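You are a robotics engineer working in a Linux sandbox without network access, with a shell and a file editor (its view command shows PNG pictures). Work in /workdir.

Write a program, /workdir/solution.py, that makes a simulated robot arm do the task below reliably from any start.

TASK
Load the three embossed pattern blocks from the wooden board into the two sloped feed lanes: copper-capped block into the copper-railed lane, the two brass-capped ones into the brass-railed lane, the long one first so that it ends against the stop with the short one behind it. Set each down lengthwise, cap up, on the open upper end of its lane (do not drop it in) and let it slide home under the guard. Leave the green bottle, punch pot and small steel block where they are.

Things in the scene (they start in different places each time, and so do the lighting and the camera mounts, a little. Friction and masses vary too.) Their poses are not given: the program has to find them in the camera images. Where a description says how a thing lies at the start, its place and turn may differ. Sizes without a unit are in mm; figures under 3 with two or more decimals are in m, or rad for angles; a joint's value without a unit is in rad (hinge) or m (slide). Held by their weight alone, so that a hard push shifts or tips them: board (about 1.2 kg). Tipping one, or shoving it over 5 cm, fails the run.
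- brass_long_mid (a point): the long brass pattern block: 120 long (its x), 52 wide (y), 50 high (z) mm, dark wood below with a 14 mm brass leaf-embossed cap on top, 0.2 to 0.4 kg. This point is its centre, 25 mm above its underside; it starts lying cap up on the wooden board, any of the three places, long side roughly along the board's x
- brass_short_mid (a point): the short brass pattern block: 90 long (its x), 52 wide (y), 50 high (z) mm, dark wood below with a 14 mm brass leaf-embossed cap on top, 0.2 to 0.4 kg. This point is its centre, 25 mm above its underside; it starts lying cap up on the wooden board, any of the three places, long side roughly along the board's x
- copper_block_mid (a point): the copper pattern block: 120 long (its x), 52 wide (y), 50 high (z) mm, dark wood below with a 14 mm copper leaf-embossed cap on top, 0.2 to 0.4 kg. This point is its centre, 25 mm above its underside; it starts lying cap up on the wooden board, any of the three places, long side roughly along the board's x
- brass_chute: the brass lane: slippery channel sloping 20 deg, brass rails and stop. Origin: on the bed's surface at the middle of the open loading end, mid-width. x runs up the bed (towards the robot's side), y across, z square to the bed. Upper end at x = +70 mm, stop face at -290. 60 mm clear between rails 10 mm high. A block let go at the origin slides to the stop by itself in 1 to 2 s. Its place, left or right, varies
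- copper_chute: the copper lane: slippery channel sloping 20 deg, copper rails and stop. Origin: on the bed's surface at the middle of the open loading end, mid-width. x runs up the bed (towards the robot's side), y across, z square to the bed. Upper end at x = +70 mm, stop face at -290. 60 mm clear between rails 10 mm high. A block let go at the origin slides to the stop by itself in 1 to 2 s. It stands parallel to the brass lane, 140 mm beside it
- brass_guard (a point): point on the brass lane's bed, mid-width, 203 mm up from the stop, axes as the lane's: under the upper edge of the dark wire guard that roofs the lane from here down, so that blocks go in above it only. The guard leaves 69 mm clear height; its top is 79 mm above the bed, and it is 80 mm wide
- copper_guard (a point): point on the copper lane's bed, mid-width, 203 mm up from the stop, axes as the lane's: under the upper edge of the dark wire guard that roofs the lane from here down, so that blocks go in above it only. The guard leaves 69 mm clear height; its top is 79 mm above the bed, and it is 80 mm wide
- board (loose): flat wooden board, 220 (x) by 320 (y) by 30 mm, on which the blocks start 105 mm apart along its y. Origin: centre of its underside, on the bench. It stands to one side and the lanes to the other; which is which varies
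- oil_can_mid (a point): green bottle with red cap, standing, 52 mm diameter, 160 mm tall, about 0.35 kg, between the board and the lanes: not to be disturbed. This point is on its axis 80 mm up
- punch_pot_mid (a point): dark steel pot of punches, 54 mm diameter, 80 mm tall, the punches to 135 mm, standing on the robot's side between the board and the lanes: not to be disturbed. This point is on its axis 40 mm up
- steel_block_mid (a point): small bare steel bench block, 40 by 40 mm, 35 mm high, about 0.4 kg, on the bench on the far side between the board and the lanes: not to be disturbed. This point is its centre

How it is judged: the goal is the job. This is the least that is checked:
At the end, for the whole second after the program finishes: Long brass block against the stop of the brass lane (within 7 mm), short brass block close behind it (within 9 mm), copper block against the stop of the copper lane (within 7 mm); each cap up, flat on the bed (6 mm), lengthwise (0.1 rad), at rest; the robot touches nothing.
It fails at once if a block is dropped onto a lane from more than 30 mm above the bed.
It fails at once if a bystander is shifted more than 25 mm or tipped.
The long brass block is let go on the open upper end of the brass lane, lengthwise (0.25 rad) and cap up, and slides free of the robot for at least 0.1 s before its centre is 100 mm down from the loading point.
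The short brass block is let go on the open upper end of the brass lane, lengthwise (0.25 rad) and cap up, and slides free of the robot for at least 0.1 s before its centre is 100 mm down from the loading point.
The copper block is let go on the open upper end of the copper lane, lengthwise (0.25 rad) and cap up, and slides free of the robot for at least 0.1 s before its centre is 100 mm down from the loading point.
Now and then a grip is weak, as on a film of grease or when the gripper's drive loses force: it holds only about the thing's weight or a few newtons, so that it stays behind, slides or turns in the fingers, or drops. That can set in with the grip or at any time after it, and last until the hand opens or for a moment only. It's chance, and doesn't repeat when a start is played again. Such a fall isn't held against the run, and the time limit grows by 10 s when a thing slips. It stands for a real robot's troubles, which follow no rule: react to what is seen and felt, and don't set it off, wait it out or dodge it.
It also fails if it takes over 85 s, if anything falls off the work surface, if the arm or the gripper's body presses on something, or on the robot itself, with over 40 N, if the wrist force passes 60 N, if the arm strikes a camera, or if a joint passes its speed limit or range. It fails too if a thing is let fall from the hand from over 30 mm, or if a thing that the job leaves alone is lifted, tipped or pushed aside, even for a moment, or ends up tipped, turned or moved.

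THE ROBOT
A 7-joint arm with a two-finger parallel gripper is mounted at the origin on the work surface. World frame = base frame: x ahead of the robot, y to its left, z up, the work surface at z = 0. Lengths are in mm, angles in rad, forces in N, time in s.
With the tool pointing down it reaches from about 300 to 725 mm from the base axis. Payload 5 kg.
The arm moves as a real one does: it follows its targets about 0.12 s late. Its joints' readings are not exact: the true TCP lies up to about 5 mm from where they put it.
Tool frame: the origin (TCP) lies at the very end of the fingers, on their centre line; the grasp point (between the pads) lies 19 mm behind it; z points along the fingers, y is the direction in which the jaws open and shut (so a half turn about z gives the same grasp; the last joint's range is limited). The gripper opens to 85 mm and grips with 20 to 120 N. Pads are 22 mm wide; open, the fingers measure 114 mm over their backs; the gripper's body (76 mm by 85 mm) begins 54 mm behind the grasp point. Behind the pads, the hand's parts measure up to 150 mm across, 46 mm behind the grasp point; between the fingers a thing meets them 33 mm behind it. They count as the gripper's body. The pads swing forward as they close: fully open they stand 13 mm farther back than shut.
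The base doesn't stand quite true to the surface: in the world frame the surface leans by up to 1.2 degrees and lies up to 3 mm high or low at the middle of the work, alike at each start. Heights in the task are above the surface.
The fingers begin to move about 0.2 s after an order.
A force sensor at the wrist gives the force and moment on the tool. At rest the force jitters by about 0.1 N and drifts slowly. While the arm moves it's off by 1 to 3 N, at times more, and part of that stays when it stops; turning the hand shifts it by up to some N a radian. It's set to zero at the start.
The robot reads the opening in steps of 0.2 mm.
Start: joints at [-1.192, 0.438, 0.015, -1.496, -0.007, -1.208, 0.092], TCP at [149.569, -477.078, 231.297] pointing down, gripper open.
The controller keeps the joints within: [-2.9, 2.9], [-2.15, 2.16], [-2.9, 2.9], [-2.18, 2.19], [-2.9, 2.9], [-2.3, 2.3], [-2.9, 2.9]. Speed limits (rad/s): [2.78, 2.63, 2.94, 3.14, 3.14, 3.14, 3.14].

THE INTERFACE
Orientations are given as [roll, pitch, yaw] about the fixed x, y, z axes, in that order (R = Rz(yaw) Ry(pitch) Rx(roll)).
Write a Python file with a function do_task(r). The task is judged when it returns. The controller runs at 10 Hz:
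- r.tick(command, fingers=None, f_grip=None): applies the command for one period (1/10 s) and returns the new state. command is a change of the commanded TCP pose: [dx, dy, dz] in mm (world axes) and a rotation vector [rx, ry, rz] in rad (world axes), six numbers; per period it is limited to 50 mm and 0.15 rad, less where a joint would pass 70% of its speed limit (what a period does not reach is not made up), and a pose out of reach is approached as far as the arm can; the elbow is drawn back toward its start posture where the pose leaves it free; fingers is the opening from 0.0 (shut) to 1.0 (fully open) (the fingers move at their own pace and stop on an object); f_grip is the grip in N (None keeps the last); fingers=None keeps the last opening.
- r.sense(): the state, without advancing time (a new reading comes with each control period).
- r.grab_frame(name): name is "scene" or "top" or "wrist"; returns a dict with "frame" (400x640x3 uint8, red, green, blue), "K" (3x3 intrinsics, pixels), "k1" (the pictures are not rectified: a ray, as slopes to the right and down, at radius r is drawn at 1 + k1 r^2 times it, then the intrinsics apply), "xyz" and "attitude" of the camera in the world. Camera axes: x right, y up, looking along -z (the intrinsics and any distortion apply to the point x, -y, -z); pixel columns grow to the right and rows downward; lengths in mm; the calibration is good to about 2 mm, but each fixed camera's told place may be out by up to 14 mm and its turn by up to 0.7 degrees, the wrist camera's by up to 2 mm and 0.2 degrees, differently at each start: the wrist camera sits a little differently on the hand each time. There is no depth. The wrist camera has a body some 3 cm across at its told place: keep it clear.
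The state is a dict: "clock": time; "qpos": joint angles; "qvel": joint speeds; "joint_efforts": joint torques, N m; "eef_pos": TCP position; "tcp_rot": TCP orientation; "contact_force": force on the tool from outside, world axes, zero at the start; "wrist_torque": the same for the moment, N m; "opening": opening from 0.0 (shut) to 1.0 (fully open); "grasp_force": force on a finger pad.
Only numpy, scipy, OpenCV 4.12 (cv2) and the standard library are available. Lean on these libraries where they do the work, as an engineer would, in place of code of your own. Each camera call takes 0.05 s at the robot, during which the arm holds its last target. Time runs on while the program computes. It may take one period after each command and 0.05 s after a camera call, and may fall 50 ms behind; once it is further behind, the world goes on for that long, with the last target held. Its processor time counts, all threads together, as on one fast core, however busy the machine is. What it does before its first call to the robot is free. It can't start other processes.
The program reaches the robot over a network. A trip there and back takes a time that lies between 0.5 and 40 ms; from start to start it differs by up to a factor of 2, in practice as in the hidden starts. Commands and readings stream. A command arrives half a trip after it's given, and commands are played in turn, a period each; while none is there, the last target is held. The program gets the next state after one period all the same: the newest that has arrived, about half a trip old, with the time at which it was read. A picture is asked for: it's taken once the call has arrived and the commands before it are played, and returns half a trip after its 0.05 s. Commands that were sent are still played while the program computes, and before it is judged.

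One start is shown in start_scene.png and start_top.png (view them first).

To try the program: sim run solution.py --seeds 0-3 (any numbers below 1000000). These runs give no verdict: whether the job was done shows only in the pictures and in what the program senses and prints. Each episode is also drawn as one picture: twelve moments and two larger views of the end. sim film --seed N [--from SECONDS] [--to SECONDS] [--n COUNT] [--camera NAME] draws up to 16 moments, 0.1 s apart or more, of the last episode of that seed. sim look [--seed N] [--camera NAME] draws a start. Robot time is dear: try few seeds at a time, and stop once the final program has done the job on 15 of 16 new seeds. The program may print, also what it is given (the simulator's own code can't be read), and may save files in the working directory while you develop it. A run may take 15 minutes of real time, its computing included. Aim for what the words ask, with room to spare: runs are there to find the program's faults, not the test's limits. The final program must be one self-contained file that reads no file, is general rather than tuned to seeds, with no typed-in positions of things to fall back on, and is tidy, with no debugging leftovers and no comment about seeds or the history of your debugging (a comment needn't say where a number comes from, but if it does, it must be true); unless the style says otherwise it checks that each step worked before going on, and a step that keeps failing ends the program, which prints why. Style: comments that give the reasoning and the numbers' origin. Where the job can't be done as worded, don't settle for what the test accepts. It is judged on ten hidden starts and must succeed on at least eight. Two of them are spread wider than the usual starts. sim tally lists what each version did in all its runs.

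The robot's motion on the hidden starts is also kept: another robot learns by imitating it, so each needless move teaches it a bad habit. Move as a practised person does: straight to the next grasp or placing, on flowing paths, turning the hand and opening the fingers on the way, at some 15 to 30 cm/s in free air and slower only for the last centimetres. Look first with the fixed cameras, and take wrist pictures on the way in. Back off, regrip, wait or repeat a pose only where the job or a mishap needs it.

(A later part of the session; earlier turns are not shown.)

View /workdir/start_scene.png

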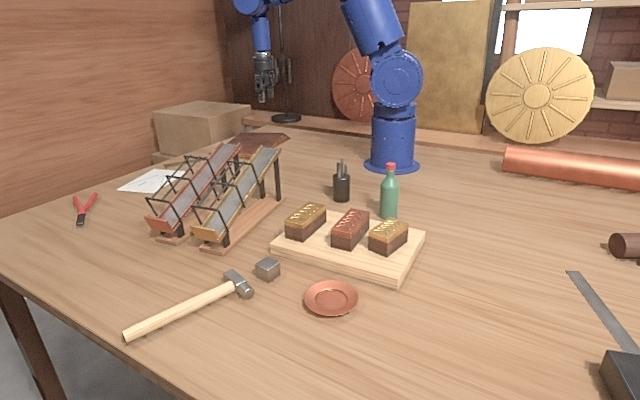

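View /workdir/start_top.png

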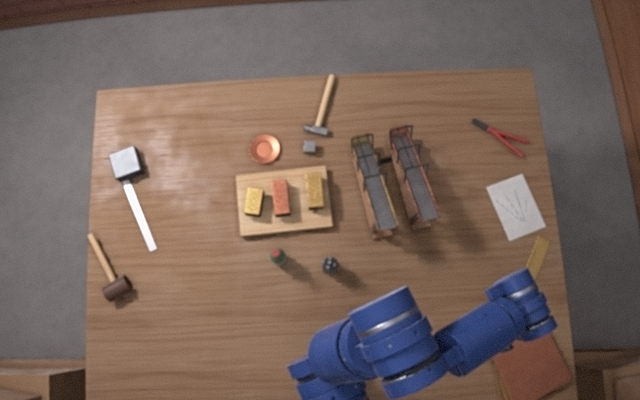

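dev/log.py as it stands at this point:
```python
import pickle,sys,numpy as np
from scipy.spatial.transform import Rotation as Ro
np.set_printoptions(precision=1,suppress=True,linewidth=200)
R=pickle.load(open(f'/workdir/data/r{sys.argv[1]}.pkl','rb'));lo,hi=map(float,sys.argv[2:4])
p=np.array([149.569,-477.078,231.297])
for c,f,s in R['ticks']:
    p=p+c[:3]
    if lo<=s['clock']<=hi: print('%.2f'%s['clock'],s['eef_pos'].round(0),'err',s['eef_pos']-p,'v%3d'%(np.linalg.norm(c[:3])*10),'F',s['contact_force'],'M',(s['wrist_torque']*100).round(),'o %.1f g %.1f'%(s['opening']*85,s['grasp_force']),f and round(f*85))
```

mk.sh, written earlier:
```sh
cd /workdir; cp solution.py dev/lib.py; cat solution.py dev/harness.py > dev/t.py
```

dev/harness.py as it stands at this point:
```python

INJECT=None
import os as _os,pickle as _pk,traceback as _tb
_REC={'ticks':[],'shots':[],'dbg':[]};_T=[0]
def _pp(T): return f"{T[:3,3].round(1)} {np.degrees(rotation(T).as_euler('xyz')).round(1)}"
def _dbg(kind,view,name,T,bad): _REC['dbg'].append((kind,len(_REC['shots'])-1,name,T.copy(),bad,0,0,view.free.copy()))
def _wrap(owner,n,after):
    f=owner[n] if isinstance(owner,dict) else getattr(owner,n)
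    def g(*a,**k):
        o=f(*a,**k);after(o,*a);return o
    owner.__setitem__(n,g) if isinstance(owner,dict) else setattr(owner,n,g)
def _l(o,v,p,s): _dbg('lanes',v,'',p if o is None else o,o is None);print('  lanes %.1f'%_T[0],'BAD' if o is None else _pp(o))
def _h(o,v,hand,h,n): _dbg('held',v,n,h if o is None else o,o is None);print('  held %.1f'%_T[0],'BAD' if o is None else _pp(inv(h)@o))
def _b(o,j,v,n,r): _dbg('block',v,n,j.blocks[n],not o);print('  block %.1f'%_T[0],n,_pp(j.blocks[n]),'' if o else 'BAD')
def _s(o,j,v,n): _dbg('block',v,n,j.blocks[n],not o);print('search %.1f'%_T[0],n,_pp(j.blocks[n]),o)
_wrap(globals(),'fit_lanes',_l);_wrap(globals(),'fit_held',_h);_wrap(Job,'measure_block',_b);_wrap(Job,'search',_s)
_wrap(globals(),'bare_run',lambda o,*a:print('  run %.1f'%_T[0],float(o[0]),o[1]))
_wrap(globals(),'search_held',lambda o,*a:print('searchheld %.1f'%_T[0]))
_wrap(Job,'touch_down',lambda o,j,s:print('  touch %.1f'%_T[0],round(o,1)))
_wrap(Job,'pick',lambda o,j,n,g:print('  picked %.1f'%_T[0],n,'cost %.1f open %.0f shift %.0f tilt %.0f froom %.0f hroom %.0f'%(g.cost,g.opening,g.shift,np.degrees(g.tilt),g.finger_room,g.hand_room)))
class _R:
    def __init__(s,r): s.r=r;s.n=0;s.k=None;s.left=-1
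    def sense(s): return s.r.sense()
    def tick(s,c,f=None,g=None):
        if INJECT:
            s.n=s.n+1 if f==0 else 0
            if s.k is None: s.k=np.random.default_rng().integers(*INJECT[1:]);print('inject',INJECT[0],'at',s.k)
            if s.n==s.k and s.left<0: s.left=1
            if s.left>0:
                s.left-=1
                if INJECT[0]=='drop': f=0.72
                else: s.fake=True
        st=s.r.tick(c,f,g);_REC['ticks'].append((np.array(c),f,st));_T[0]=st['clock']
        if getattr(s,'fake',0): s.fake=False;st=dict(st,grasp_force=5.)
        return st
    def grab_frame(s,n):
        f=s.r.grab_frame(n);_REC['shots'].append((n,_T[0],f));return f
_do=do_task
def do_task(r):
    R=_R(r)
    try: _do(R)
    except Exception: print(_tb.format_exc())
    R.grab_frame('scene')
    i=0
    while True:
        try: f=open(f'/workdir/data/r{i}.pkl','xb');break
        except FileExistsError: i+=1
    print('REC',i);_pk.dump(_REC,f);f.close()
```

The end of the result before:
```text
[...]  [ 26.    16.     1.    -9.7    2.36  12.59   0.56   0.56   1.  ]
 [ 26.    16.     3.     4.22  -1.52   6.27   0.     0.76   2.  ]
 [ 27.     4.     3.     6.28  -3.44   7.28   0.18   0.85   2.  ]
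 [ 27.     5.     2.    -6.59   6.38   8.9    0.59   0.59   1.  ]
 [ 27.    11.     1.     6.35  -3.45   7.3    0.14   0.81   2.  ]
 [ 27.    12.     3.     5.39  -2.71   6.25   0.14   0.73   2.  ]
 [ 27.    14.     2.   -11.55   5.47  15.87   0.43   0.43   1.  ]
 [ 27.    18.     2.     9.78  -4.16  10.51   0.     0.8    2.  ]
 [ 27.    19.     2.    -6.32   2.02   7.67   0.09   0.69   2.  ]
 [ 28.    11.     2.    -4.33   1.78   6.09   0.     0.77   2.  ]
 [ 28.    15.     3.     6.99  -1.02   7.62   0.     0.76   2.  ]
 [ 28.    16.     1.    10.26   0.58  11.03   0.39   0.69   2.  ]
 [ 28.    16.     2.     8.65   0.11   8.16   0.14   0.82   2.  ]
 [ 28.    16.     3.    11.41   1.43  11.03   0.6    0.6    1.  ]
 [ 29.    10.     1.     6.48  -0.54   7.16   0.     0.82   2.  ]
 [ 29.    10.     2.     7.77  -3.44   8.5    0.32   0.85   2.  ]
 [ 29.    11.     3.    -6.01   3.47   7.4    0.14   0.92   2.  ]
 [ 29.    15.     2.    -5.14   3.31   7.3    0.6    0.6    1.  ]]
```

```bash
cd /workdir && sh dev/mk.sh && sed 's/^INJECT=None/INJECT=("drop",10,30)/' dev/t.py > dev/ti.py && sim run dev/ti.py --seeds 30-33 > dev/o1.txt; grep -vE '^ +(block|held|run).*[^D]$' dev/o1.txt;  sed 's/^INJECT=None/INJECT=("weak",6,11)/' dev/t.py > dev/ti.py && sim run dev/ti.py --seeds 34 > dev/o2.txt; cat dev/o2.txt
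```

```text
seed 30: ran (29.93 s, 0.23 s of it while the program computed)
  peaks (forces smoothed over 0.04 s; joint_speed as a share of its limit): {'wrist_N': 25.26, 'joint_speed': 0.28}
  printed:
    inject drop at 27
      picked 4.2 long brass cost 0.7 open 71 shift 0 tilt 10 froom 17 hroom 174
      lanes 6.4 BAD
      lanes 6.4 BAD
      lanes 6.4 BAD
    long brass block: slipped out of the fingers
      lanes 9.2 [462.2 180.6 144.7] [ 1.2 19.5  2.5]
      picked 12.8 short brass cost 0.6 open 72 shift 0 tilt 10 froom 117 hroom 274
      lanes 16.2 [461.8 181.1 142.7] [ 1.4 19.4  2.7]
      touch 17.8 -1.6
      picked 21.6 copper cost 0.8 open 72 shift 0 tilt 10 froom 160 hroom 112
      lanes 24.9 [461.8 181.8 141.9] [ 1.5 19.4  2.7]
      touch 26.8 -3.6
    All three blocks are loaded.
    REC 31
seed 31: ran (38.0 s, 0.72 s of it while the program computed)
  peaks (forces smoothed over 0.04 s; joint_speed as a share of its limit): {'wrist_N': 12.21, 'joint_speed': 0.32}
  printed:
    inject drop at 12
      block 3.8 short brass [562.2 286.9  30. ] [  0.    0.  -18.5] BAD
      picked 5.4 long brass cost 0.2 open 72 shift 0 tilt 10 froom 22 hroom 48
    long brass block: slipped out of the fingers
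      block 7.6 long brass [614.   90.   28.7] [-0.  -0.  -4.7] BAD
      lanes 9.0 BAD
      lanes 9.0 BAD
      lanes 9.0 BAD
    search 9.0 long brass [633.1 108.1  28.6] [  0.   -0.3 -34.6] True
      block 10.1 short brass [558.4 288.4  29. ] [ -0.   -0.  -17.4] BAD
      picked 11.7 long brass cost 1.6 open 72 shift 6 tilt 10 froom 160 hroom 78
      lanes 13.5 [ 530.7 -283.1  139.2] [ 0.9 19.6 -0.1]
      lanes 14.5 [ 530.6 -283.7  140.1] [ 0.9 19.3 -0. ]
      touch 16.2 -2.3
      picked 20.5 short brass cost 0.6 open 72 shift 0 tilt 10 froom 23 hroom 188
      lanes 23.9 [ 530.8 -283.8  140. ] [ 0.8 19.2 -0. ]
      touch 25.7 -2.1
      picked 29.7 copper cost 1.3 open 72 shift 0 tilt 20 froom 160 hroom 120
      lanes 33.2 [ 530.  -285.2  140.4] [ 0.8 19.2 -0. ]
      touch 34.8 -1.5
    All three blocks are loaded.
    REC 30
seed 32: ran (35.35 s, 0.28 s of it while the program computed)
  peaks (forces smoothed over 0.04 s; joint_speed as a share of its limit): {'wrist_N': 11.93, 'joint_speed': 0.3}
  printed:
    inject drop at 23
      picked 5.1 copper cost 0.3 open 72 shift 0 tilt 10 froom 23 hroom 72
      lanes 6.8 BAD
      lanes 6.8 BAD
      lanes 6.8 BAD
    copper block: slipped out of the fingers
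      lanes 9.6 [ 456.9 -141.7  142.5] [ 0.9 19.5 -3.1]
      block 11.9 short brass [469.5 300.1  29.7] [  1.   -0.2 -19.6] BAD
      picked 13.3 long brass cost 0.4 open 72 shift 0 tilt 10 froom 69 hroom 296
      lanes 17.1 [ 456.  -143.6  140.3] [ 0.8 19.4 -3.2]
      touch 18.9 -2.2
      picked 23.3 short brass cost 0.6 open 72 shift 0 tilt 10 froom 160 hroom 161
    short brass block: slipped out of the fingers
      picked 27.4 short brass cost 0.5 open 72 shift 0 tilt 10 froom 160 hroom 157
      lanes 30.8 [ 456.  -143.7  140.6] [ 0.8 19.4 -3.2]
      touch 32.2 0.2
    All three blocks are loaded.
    REC 33
seed 33: ran (39.38 s, 0.3 s of it while the program computed)
  peaks (forces smoothed over 0.04 s; joint_speed as a share of its limit): {'wrist_N': 17.76, 'joint_speed': 0.33}
  printed:
    inject drop at 20
      picked 5.4 long brass cost 0.8 open 72 shift 0 tilt 10 froom 26 hroom 205
    long brass block: slipped out of the fingers
      lanes 9.3 [ 464.5 -243.   140. ] [ 1.3 19.3 -4.3]
    search 9.3 long brass [546.8  22.6  -4.5] [ 1.2 -0.9 -1.1] True
      block 11.5 long brass [546.8  22.6  -4.5] [ 1.2 -0.9 -1.1] BAD
      picked 12.9 copper cost 1.0 open 72 shift 0 tilt 10 froom 121 hroom 303
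      lanes 16.6 [ 463.3 -246.   138.6] [ 1.2 19.2 -4.4]
      touch 18.5 -3.6
      picked 21.9 long brass cost 10.8 open 72 shift -18 tilt 10 froom 160 hroom 1
      lanes 24.7 [ 462.6 -247.3  139.2] [ 1.  19.2 -4.5]
      touch 26.4 -2.2
      picked 31.1 short brass cost 1.4 open 72 shift 0 tilt 10 froom 160 hroom 156
      lanes 34.6 [ 462.3 -247.3  139. ] [ 0.9 19.2 -4.5]
      touch 36.2 -1.5
    All three blocks are loaded.
    REC 32
seed 30 drawn, picture: /workdir/pics/film_76_30.png
seed 31 drawn, picture: /workdir/pics/film_76_31.png
seed 32 drawn, picture: /workdir/pics/film_76_32.png
seed 33 drawn, picture: /workdir/pics/film_76_33.png
4 run
seed 34: ran (36.63 s, 0.11 s of it while the program computed)
  peaks (forces smoothed over 0.04 s; joint_speed as a share of its limit): {'wrist_N': 26.18, 'joint_speed': 0.35}
  printed:
    inject weak at 6
      block 2.3 copper [ 550.5 -265.8   27.7] [-0.  -0.  18.6] 
      block 2.4 long brass [ 470.1 -193.4   29.9] [-0.  0. 27.] 
      block 2.4 short brass [ 561.7 -372.6   26. ] [ 0.   0.  23.7] 
      block 2.9 copper [ 549.8 -266.1   25.7] [-0.   0.  19.5] 
      picked 4.0 copper cost 0.5 open 72 shift 0 tilt 10 froom 32 hroom 119
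      held 4.6 [ 1.1  0.6 -2.8] [-0.   0.3 -0.2]
      touch 6.7 -2.8
    copper block: the grip was weak
      block 8.2 copper [ 552.1 -265.2   25.1] [-0.   0.  19.9] 
      block 8.4 copper [ 550.5 -265.8   24. ] [-0.   0.  19.7] 
      block 8.5 long brass [ 470.1 -193.4   29.9] [-0.  0. 27.] BAD
      block 8.5 short brass [ 566.5 -371.    27.5] [-0.  -0.  23.6] 
      block 9.7 copper [ 552.  -265.3   25.3] [-0.   0.  19.7] 
      picked 10.8 copper cost 0.6 open 72 shift 0 tilt 10 froom 33 hroom 117
      held 11.8 [-0.6  0.1 -1.5] [ 0.   0.  -0.3]
      held 13.2 [ 0.2  0.1 -0.3] [-0.  -0.3 -0. ]
      lanes 13.2 [418.9 119.  144.3] [ 0.8 19.3  3.9]
      held 14.0 [ 0.1  0.1 -1. ] [-0.   0.  -0.2]
      lanes 14.0 [419.1 120.5 143.6] [ 1.1 19.4  3.9]
      touch 15.8 -2.9
      run 17.2 170.0 False
      block 18.1 long brass [ 471.  -188.9   26.9] [ 0.5 -0.9 23.2] 
      block 18.2 short brass [ 562.9 -367.7   30.8] [ 0.5 -0.9 23.7] 
      block 18.7 long brass [ 471.3 -190.3   25.3] [ 0.5 -0.9 23.9] 
      picked 19.8 long brass cost 0.8 open 72 shift 0 tilt 10 froom 134 hroom 137
      held 20.8 [-1.1  0.6  0.5] [-0.  -0.2 -0.1]
      held 22.2 [ 0.2  0.3 -2.4] [ 0.  -0.1 -0.1]
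      lanes 22.2 [418.8 119.  144.5] [ 1.1 19.4  4. ]
      touch 23.9 -2.3
      run 25.3 174.0 True
      block 26.4 short brass [ 560.2 -372.7   26.9] [ 0.5 -0.9 23.8] 
      block 27.0 short brass [ 558.6 -374.4   20.4] [ 0.5 -0.9 23.6] 
      picked 28.1 short brass cost 0.7 open 72 shift 0 tilt 10 froom 160 hroom 209
      held 29.1 [0.5 0.4 0.1] [-0.  -0.3 -0.3]
      held 31.2 [-0.  -0.1 -0.4] [ 0.  -0.1  0.1]
      lanes 31.2 [418.9 119.1 144.6] [ 0.8 19.3  3.8]
      touch 33.4 -5.8
      run 34.8 96.0 True
      run 35.1 96.0 True
      run 35.2 98.0 True
    All three blocks are loaded.
    REC 34
seed 34 drawn, picture: /workdir/pics/film_77_34.png
1 run
```

View /workdir/pics/film_76_33.png

View /workdir/pics/film_76_30.png

```bash
cd /workdir && sim tally | tail -4; python3 dev/log.py 34 30.5 34.3;python3 dev/log.py 33 22.8 27.6
```

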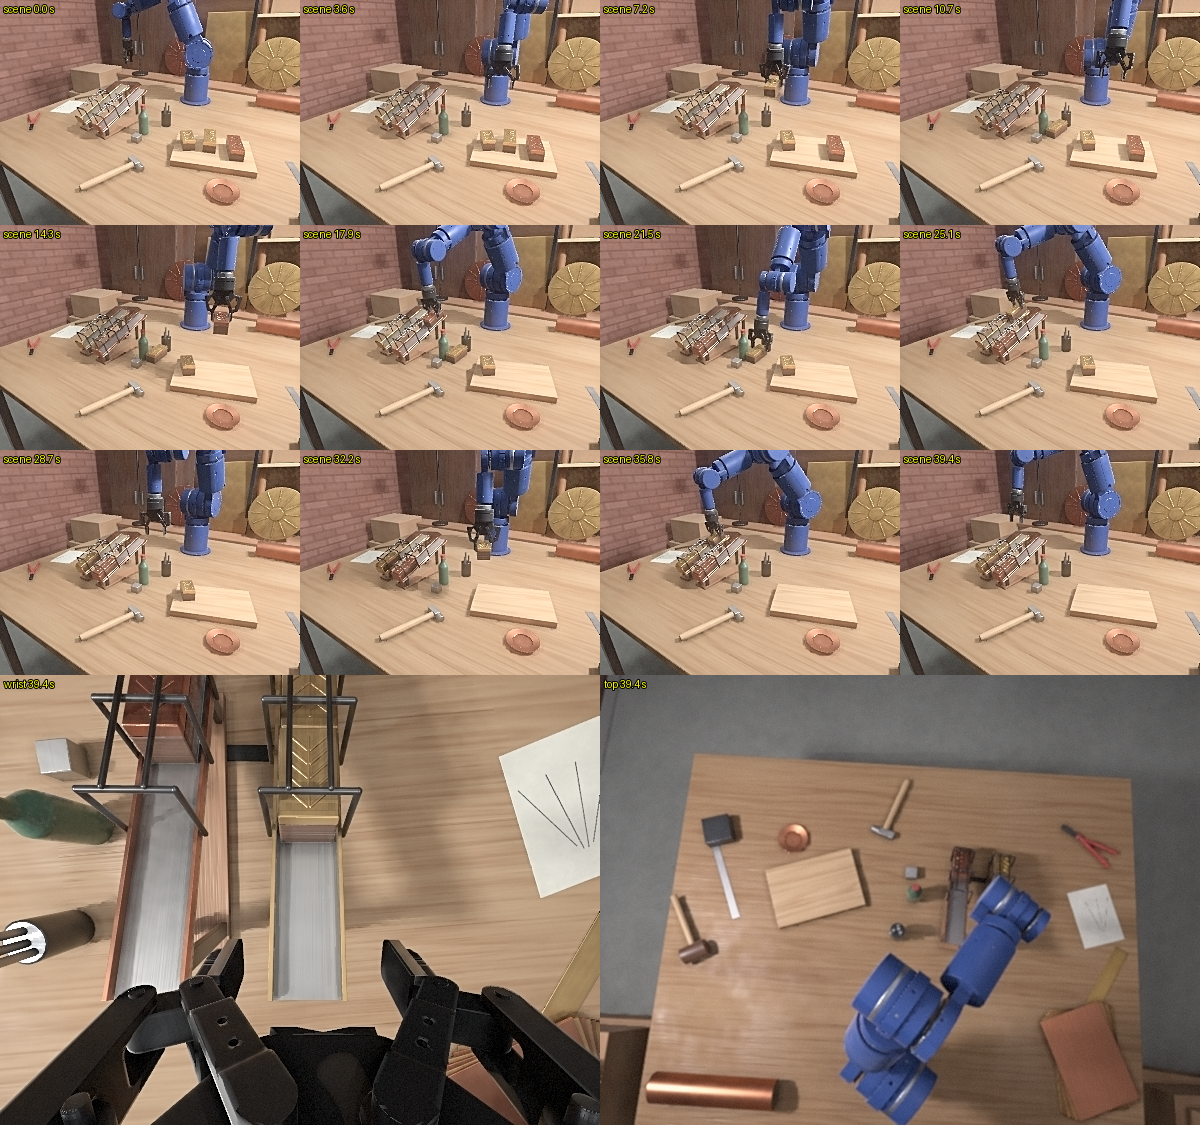

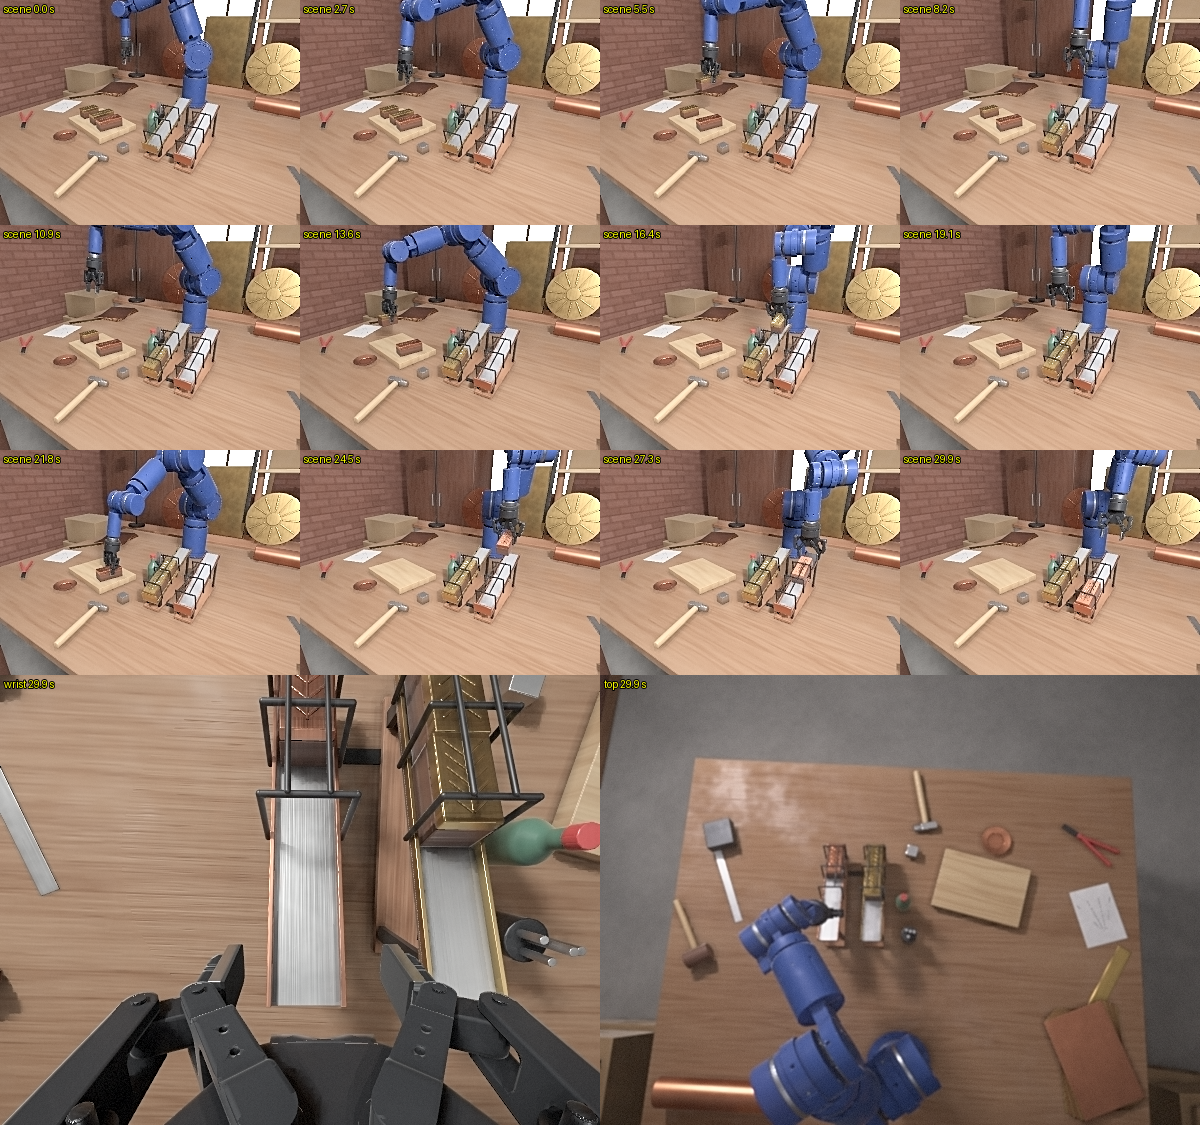

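```text
version 9, dev/t.py: 6 runs, on seeds 11,15,25-28; peak wrist force 36 N, highest fall 6 mm, largest shift of a thing to be left alone 0 mm
version 10, dev/ti.py: 4 runs, on seeds 30-33; peak wrist force 25 N, highest fall 120 mm, largest shift of a thing to be left alone 0 mm
version 11, dev/ti.py: 1 runs, on seeds 34; peak wrist force 26 N, highest fall 6 mm, largest shift of a thing to be left alone 0 mm
The program as it stands hasn't run.
30.53 [452. -17. 249.] err [ 12.6 -30.1   6.6] v203 F [ 1.3 -0.6 -2.7] M [  4. -16.  -1.] o 51.1 g 51.7 0.0
30.63 [444.   2. 245.] err [  9.  -27.5  10. ] v181 F [-0.5 -0.9 -1.6] M [  3. -19.  -1.] o 51.1 g 51.7 0.0
30.73 [438.  19. 240.] err [  6.7 -23.1  14.2] v159 F [-0.1 -1.5 -3.2] M [  5. -18.  -1.] o 51.1 g 51.7 0.0
30.83 [434.  33. 232.] err [  4.9 -14.9  19. ] v137 F [ 0.2 -0.  -2.5] M [  4. -16.  -2.] o 51.1 g 51.7 0.0
30.93 [432.  44. 223.] err [ 3.  -4.7 21.4] v117 F [ 1.3  1.4 -1.6] M [  8. -16.  -1.] o 51.1 g 51.7 0.0
31.03 [431.  49. 211.] err [ 1.7  0.2 19.3] v 96 F [-1.   0.  -1.4] M [  3. -15.  -0.] o 51.1 g 51.7 0.0
31.21 [429.  49. 193.] err [-0.1  0.5  8.9] v 74 F [-0.3 -0.8 -2.3] M [ -0. -14.  -1.] o 51.1 g 51.7 0.0
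31.31 [430.  48. 188.] err [ 0.9 -0.8  8.3] v 50 F [-0.1 -0.6 -2.2] M [ -1. -21.  -1.] o 51.1 g 51.7 0.0
31.41 [430.  48. 182.] err [ 0.4 -0.9  5.7] v 28 F [-1.3 -0.  -1.5] M [ -2. -19.   0.] o 51.1 g 51.7 0.0
31.51 [429.  49. 178.] err [-0.3  0.1  3.1] v 16 F [-0.1 -0.3 -2. ] M [  2. -17.  -0.] o 51.1 g 51.7 0.0
31.61 [429.  49. 176.] err [-0.1  0.7  2.4] v 16 F [-0.2  0.2 -2.5] M [  3. -19.  -1.] o 51.1 g 51.7 0.0
31.71 [430.  49. 174.] err [0.2 0.5 2.5] v 16 F [ 0.4 -0.1 -2.3] M [  2. -19.  -1.] o 51.1 g 51.7 0.0
31.81 [430.  49. 172.] err [ 0.3 -0.1  2.7] v 16 F [ 0.2  0.  -2.7] M [  1. -19.  -0.] o 51.1 g 51.7 0.0
31.91 [430.  48. 171.] err [ 0.3 -0.5  2.6] v 16 F [ 0.3 -0.1 -2.3] M [  1. -18.  -0.] o 51.1 g 51.7 0.0
32.01 [430.  48. 169.] err [ 0.1 -0.3  2.4] v 16 F [-0.  -0.3 -2.4] M [  1. -18.  -0.] o 51.1 g 51.7 0.0
32.11 [429.  49. 167.] err [ 0.1 -0.1  2.3] v 16 F [ 0.  -0.1 -2.3] M [  1. -18.  -1.] o 51.1 g 51.7 0.0
32.21 [429.  49. 165.] err [ 0.  -0.1  2.2] v 15 F [-0.3 -0.4 -2.8] M [  1. -18.  -0.] o 51.1 g 51.7 0.0
32.31 [429.  49. 164.] err [-0.  -0.   1.8] v 12 F [-0.1 -0.1 -2.2] M [  1. -20.  -1.] o 51.1 g 51.7 0.0
32.41 [429.  49. 162.] err [-0.  -0.   1.4] v  9 F [-0.2 -0.4 -2.3] M [  1. -19.  -1.] o 51.1 g 51.7 0.0
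32.51 [429.  49. 161.] err [-0. -0.  1.] v  6 F [-0.4 -0.6 -2.3] M [  0. -18.  -1.] o 51.1 g 51.7 0.0
32.61 [429.  49. 160.] err [-0. -0.  1.] v  6 F [ 0.2 -0.3 -2.5] M [  1. -18.   0.] o 51.1 g 51.7 0.0
32.71 [429.  49. 160.] err [0. 0. 1.] v  6 F [-0.  -0.1 -2.7] M [  1. -18.  -1.] o 51.1 g 51.7 0.0
32.81 [429.  49. 159.] err [0. 0. 1.] v  6 F [ 0.4 -0.1 -2.5] M [  0. -19.  -1.] o 51.1 g 51.7 0.0
32.91 [429.  49. 158.] err [0. 0. 1.] v  6 F [ 0.2 -0.6 -2.1] M [  1. -18.   1.] o 51.1 g 51.7 0.0
33.01 [429.  49. 158.] err [0. 0. 1.] v  6 F [ 0.  0. -2.] M [  1. -18.   1.] o 51.1 g 51.7 0.0
33.11 [429.  49. 157.] err [0. 0. 1.] v  6 F [ 0.3 -0.1 -2.5] M [  1. -18.   0.] o 51.1 g 51.7 0.0
33.21 [429.  49. 156.] err [0. 0. 1.] v  6 F [ 0.   0.2 -2.3] M [  2. -17.  -0.] o 51.1 g 51.7 0.0
33.31 [430.  49. 156.] err [ 0.5 -0.   1.1] v  6 F [ 2.7 -0.2  7.2] M [ 25. -60.  -6.] o 51.1 g 52.9 0.0
33.41 [430.  49. 155.] err [ 0.9 -0.1 -1.2] v 20 F [ 5.2  1.  16.2] M [ 67. -80. -15.] o 51.1 g 54.0 0.0
33.51 [430.  49. 155.] err [ 0.8 -0.1 -1.2] v  0 F [ 7.3  0.2 12.6] M [  51. -128.  -18.] o 51.1 g 53.8 72
33.61 [430.  49. 156.] err [ 0.8 -0.1 -1.1] v  0 F [ 7.1  0.2 12.5] M [  48. -127.  -17.] o 51.1 g 53.8 72
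33.71 [430.  49. 155.] err [ 0.4  0.  -1.2] v  0 F [-0.  -0.3 -0.5] M [  1. -10.   0.] o 60.6 g 0.0 72
33.81 [430.  49. 155.] err [ 0.3  0.  -4.7] v 34 F [-0.  -0.4 -0.3] M [ -0. -11.   0.] o 71.9 g 0.0 72
33.91 [427.  48. 156.] err [ -2.   -0.4 -11.8] v 76 F [-0.8 -0.6 -0.1] M [  0. -10.  -0.] o 71.9 g 0.0 72
34.01 [426.  48. 160.] err [ -3.7  -0.6 -19.6] v118 F [-1.1 -1.2 -0.6] M [  1. -12.  -1.] o 71.9 g 0.0 72
34.11 [428.  48. 171.] err [ -1.7  -0.3 -23.6] v150 F [-0.2 -0.1 -0.1] M [ -1. -13.   0.] o 71.9 g 0.0 72
34.21 [431.  49. 186.] err [  1.8   0.5 -21.9] v136 F [ 2.8 -2.5 -0.6] M [  0. -21.  -0.] o 71.9 g 0.0 72
22.88 [469. 297.  52.] err [ 1.2 -0.1  5.4] v 28 F [1.5 1.5 0.7] M [ 4. 12.  1.] o 71.9 g 0.0 72
22.98 [469. 297.  48.] err [0.5 0.2 1.6] v  0 F [ 0.4  0.3 -0.2] M [ 4. 13.  2.] o 71.9 g 0.0 0.0
23.07 [468. 297.  47.] err [-0.   0.1  0.3] v  0 F [0.5 0.4 0.2] M [ 4. 13.  1.] o 71.9 g 0.0 0.0
23.18 [468. 297.  47.] err [-0.3 -0.3  0.3] v  0 F [0.6 0.3 0. ] M [ 4. 12.  1.] o 61.6 g 0.0 0.0
23.27 [468. 296.  47.] err [-0.5 -0.7  0.3] v  0 F [-0.2  4.  14.8] M [ 41. -11.   7.] o 51.5 g 21.6 0.0
23.38 [467. 296.  47.] err [-0.7 -0.9 -3.6] v 39 F [2.8 1.4 6.5] M [ 12. -35.   9.] o 51.5 g 20.4 0.0
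23.48 [467. 296.  47.] err [ -1.4  -1.  -12.5] v 87 F [ 2.1  0.5 -0.6] M [15. -4.  2.] o 51.5 g 23.1 0.0
23.57 [465. 294.  50.] err [ -3.5  -3.  -22.8] v136 F [ 0.5  0.  -3.3] M [14. 15.  2.] o 51.5 g 12.8 0.0
23.68 [466. 294.  63.] err [ -2.5  -2.7 -28.1] v185 F [ 0.8 -1.2 -0.9] M [-3. 18.  0.] o 51.5 g 8.1 0.0
23.77 [467. 295.  82.] err [ -0.7  -1.7 -23. ] v140 F [ 0.9  0.6 -0.3] M [ 3. 13.  2.] o 47.7 g 0.0 0.0
23.88 [469. 296. 100.] err [  0.8  -0.8 -12.5] v 70 F [0.7 1.1 1. ] M [ 3. 11.  2.] o 32.3 g 0.0 0.0
24.04 [469. 296. 113.] err [ 1.4 -0.4  0.5] v  0 F [1.  0.3 0.6] M [ 4. 12.  2.] o 5.5 g 0.0 0.0
24.14 [468. 296. 113.] err [ 0.3 -1.1 -3.3] v 38 F [ 1.  -0.1 -0.3] M [ 4. 13.  1.] o 0.0 g 0.0 72
24.24 [467. 295. 113.] err [ -0.8  -1.9 -11. ] v 84 F [ 1.1  0.4 -0.7] M [ 4. 13.  1.] o 0.0 g 0.0 72
24.34 [467. 295. 119.] err [ -0.9  -2.1 -14.1] v 88 F [ 0.5  1.1 -1.1] M [ 3. 13. -0.] o 10.7 g 0.0 72
24.44 [468. 296. 130.] err [  0.1  -1.1 -10.5] v 67 F [1.8 1.6 0.1] M [ 3. 12.  1.] o 25.7 g 0.0 72
24.54 [469. 297. 139.] err [ 0.5  0.6 -5.8] v 46 F [ 1.1 -0.9  0.1] M [ 4. 12.  1.] o 40.6 g 0.0 72
24.64 [468. 298. 145.] err [ 0.3  1.1 -2.6] v 25 F [0.7 0.8 1.1] M [ 3. 13.  3.] o 55.3 g 0.0 72
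24.74 [468. 298. 147.] err [ 0.   1.  -0.3] v  0 F [0.6 0.2 0.2] M [ 2. 13.  2.] o 69.7 g 0.0 72
24.91 [468. 298. 147.] err [-0.4  1.  -0. ] v  0 F [0.8 0.1 0.3] M [ 3. 12.  1.] o 71.9 g 0.0 72
25.07 [467. 298. 147.] err [-0.6  1.1 -3.6] v 37 F [ 1.   0.1 -0.1] M [ 4. 12.  2.] o 71.9 g 0.0 72
25.18 [467. 297. 149.] err [ -1.3   0.6 -10.7] v 82 F [ 0.8  0.5 -0.3] M [ 4. 15.  1.] o 71.9 g 0.0 72
25.27 [467. 297. 155.] err [ -1.5   0.2 -17.3] v128 F [1.5 1.6 0.8] M [ 3. 14.  1.] o 71.9 g 0.0 72
25.38 [467. 297. 167.] err [ -1.    0.1 -22.2] v174 F [1.4 0.7 0.7] M [ 3. 12.  2.] o 71.9 g 0.0 72
25.48 [468. 297. 185.] err [ -0.5  -0.3 -27. ] v220 F [ 0.9  0.9 -0.4] M [ 4. 13.  1.] o 71.9 g 0.0 72
25.57 [468. 295. 206.] err [  0.2  -1.6 -32. ] v260 F [ 0.   0.9 -1.4] M [ 5. 13.  2.] o 71.9 g 0.0 72
25.68 [469. 295. 230.] err [ 3.  -1.4 -7.7] v 14 F [ 0.6 -0.1  0.6] M [ 1. 11.  1.] o 71.9 g 0.0 72
25.77 [471. 297. 240.] err [ 4.4  1.1 29.4] v266 F [1.1 1.3 2.7] M [9. 7. 3.] o 72.1 g 0.0 72
25.88 [470. 299. 228.] err [ 4.5  2.3 42.7] v250 F [0.5 0.4 0.9] M [4. 8. 3.] o 72.1 g 0.0 72
25.98 [468. 299. 203.] err [ 1.9  2.7 39.9] v229 F [-2.2 -0.7  0.5] M [ 2. 14.  3.] o 72.1 g 0.0 72
26.07 [466. 299. 177.] err [ 0.6  2.4 34.9] v209 F [ 1.2 -0.1 -0.5] M [ 4. 13.  0.] o 72.1 g 0.0 72
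26.18 [466. 298. 154.] err [ 0.6  2.1 31.4] v188 F [ 1.1 -0.7  0. ] M [ 2. 12.  1.] o 72.1 g 0.0 72
26.34 [465. 298. 127.] err [-0.6  1.5 21. ] v168 F [ 0.8  0.5 -1.5] M [ 1. 15.  0.] o 72.1 g 0.0 72
26.44 [467. 300. 116.] err [ 0.9  3.3 24.9] v152 F [0.6 0.1 1.5] M [ 4. 11.  2.] o 72.1 g 0.0 72
26.54 [467. 299. 101.] err [ 1.   3.2 24. ] v136 F [1.3 2.1 0.3] M [ 3. 13.  2.] o 72.1 g 0.0 72
26.64 [466. 299.  86.] err [ 0.6  2.8 20.7] v116 F [ 2.2 -0.4  0.2] M [ 3. 13.  2.] o 72.1 g 0.0 72
26.74 [467. 299.  73.] err [ 0.6  2.6 16.8] v 90 F [ 0.8  0.1 -0.4] M [ 4. 12.  1.] o 72.1 g 0.0 72
26.84 [466. 298.  62.] err [ 0.6  1.6 12.1] v 65 F [ 0.6  0.4 -1.1] M [ 2. 13.  2.] o 72.1 g 0.0 72
26.94 [466. 297.  53.] err [0.1 0.5 7.8] v 44 F [ 0.1 -0.5 -0.5] M [ 3. 13.  1.] o 72.1 g 0.0 72
27.04 [466. 296.  47.] err [-0.1  0.2  4.5] v 25 F [ 0.7  0.4 -0.3] M [ 3. 12.  2.] o 72.1 g 0.0 72
27.14 [466. 296.  44.] err [0.  0.2 1.3] v  0 F [0.5 0.5 0.6] M [ 3. 12.  1.] o 72.1 g 0.0 0.0
27.24 [466. 296.  43.] err [ 0.3 -0.   0.5] v  0 F [0.7 0.2 0.1] M [ 3. 12.  2.] o 72.1 g 0.0 0.0
27.34 [467. 296.  44.] err [ 0.6 -0.2  0.7] v  0 F [0.7 0.2 0.2] M [ 3. 13.  2.] o 61.6 g 0.0 0.0
27.44 [467. 296.  44.] err [ 0.8 -0.3  0.9] v  0 F [0.9 0.5 9.4] M [-16.  -7.   1.] o 51.5 g 23.9 0.0
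27.54 [466. 296.  44.] err [ 0.5 -0.4 -3.1] v 39 F [2.1 0.4 2.6] M [ -9. -18.   4.] o 51.5 g 23.0 0.0
```

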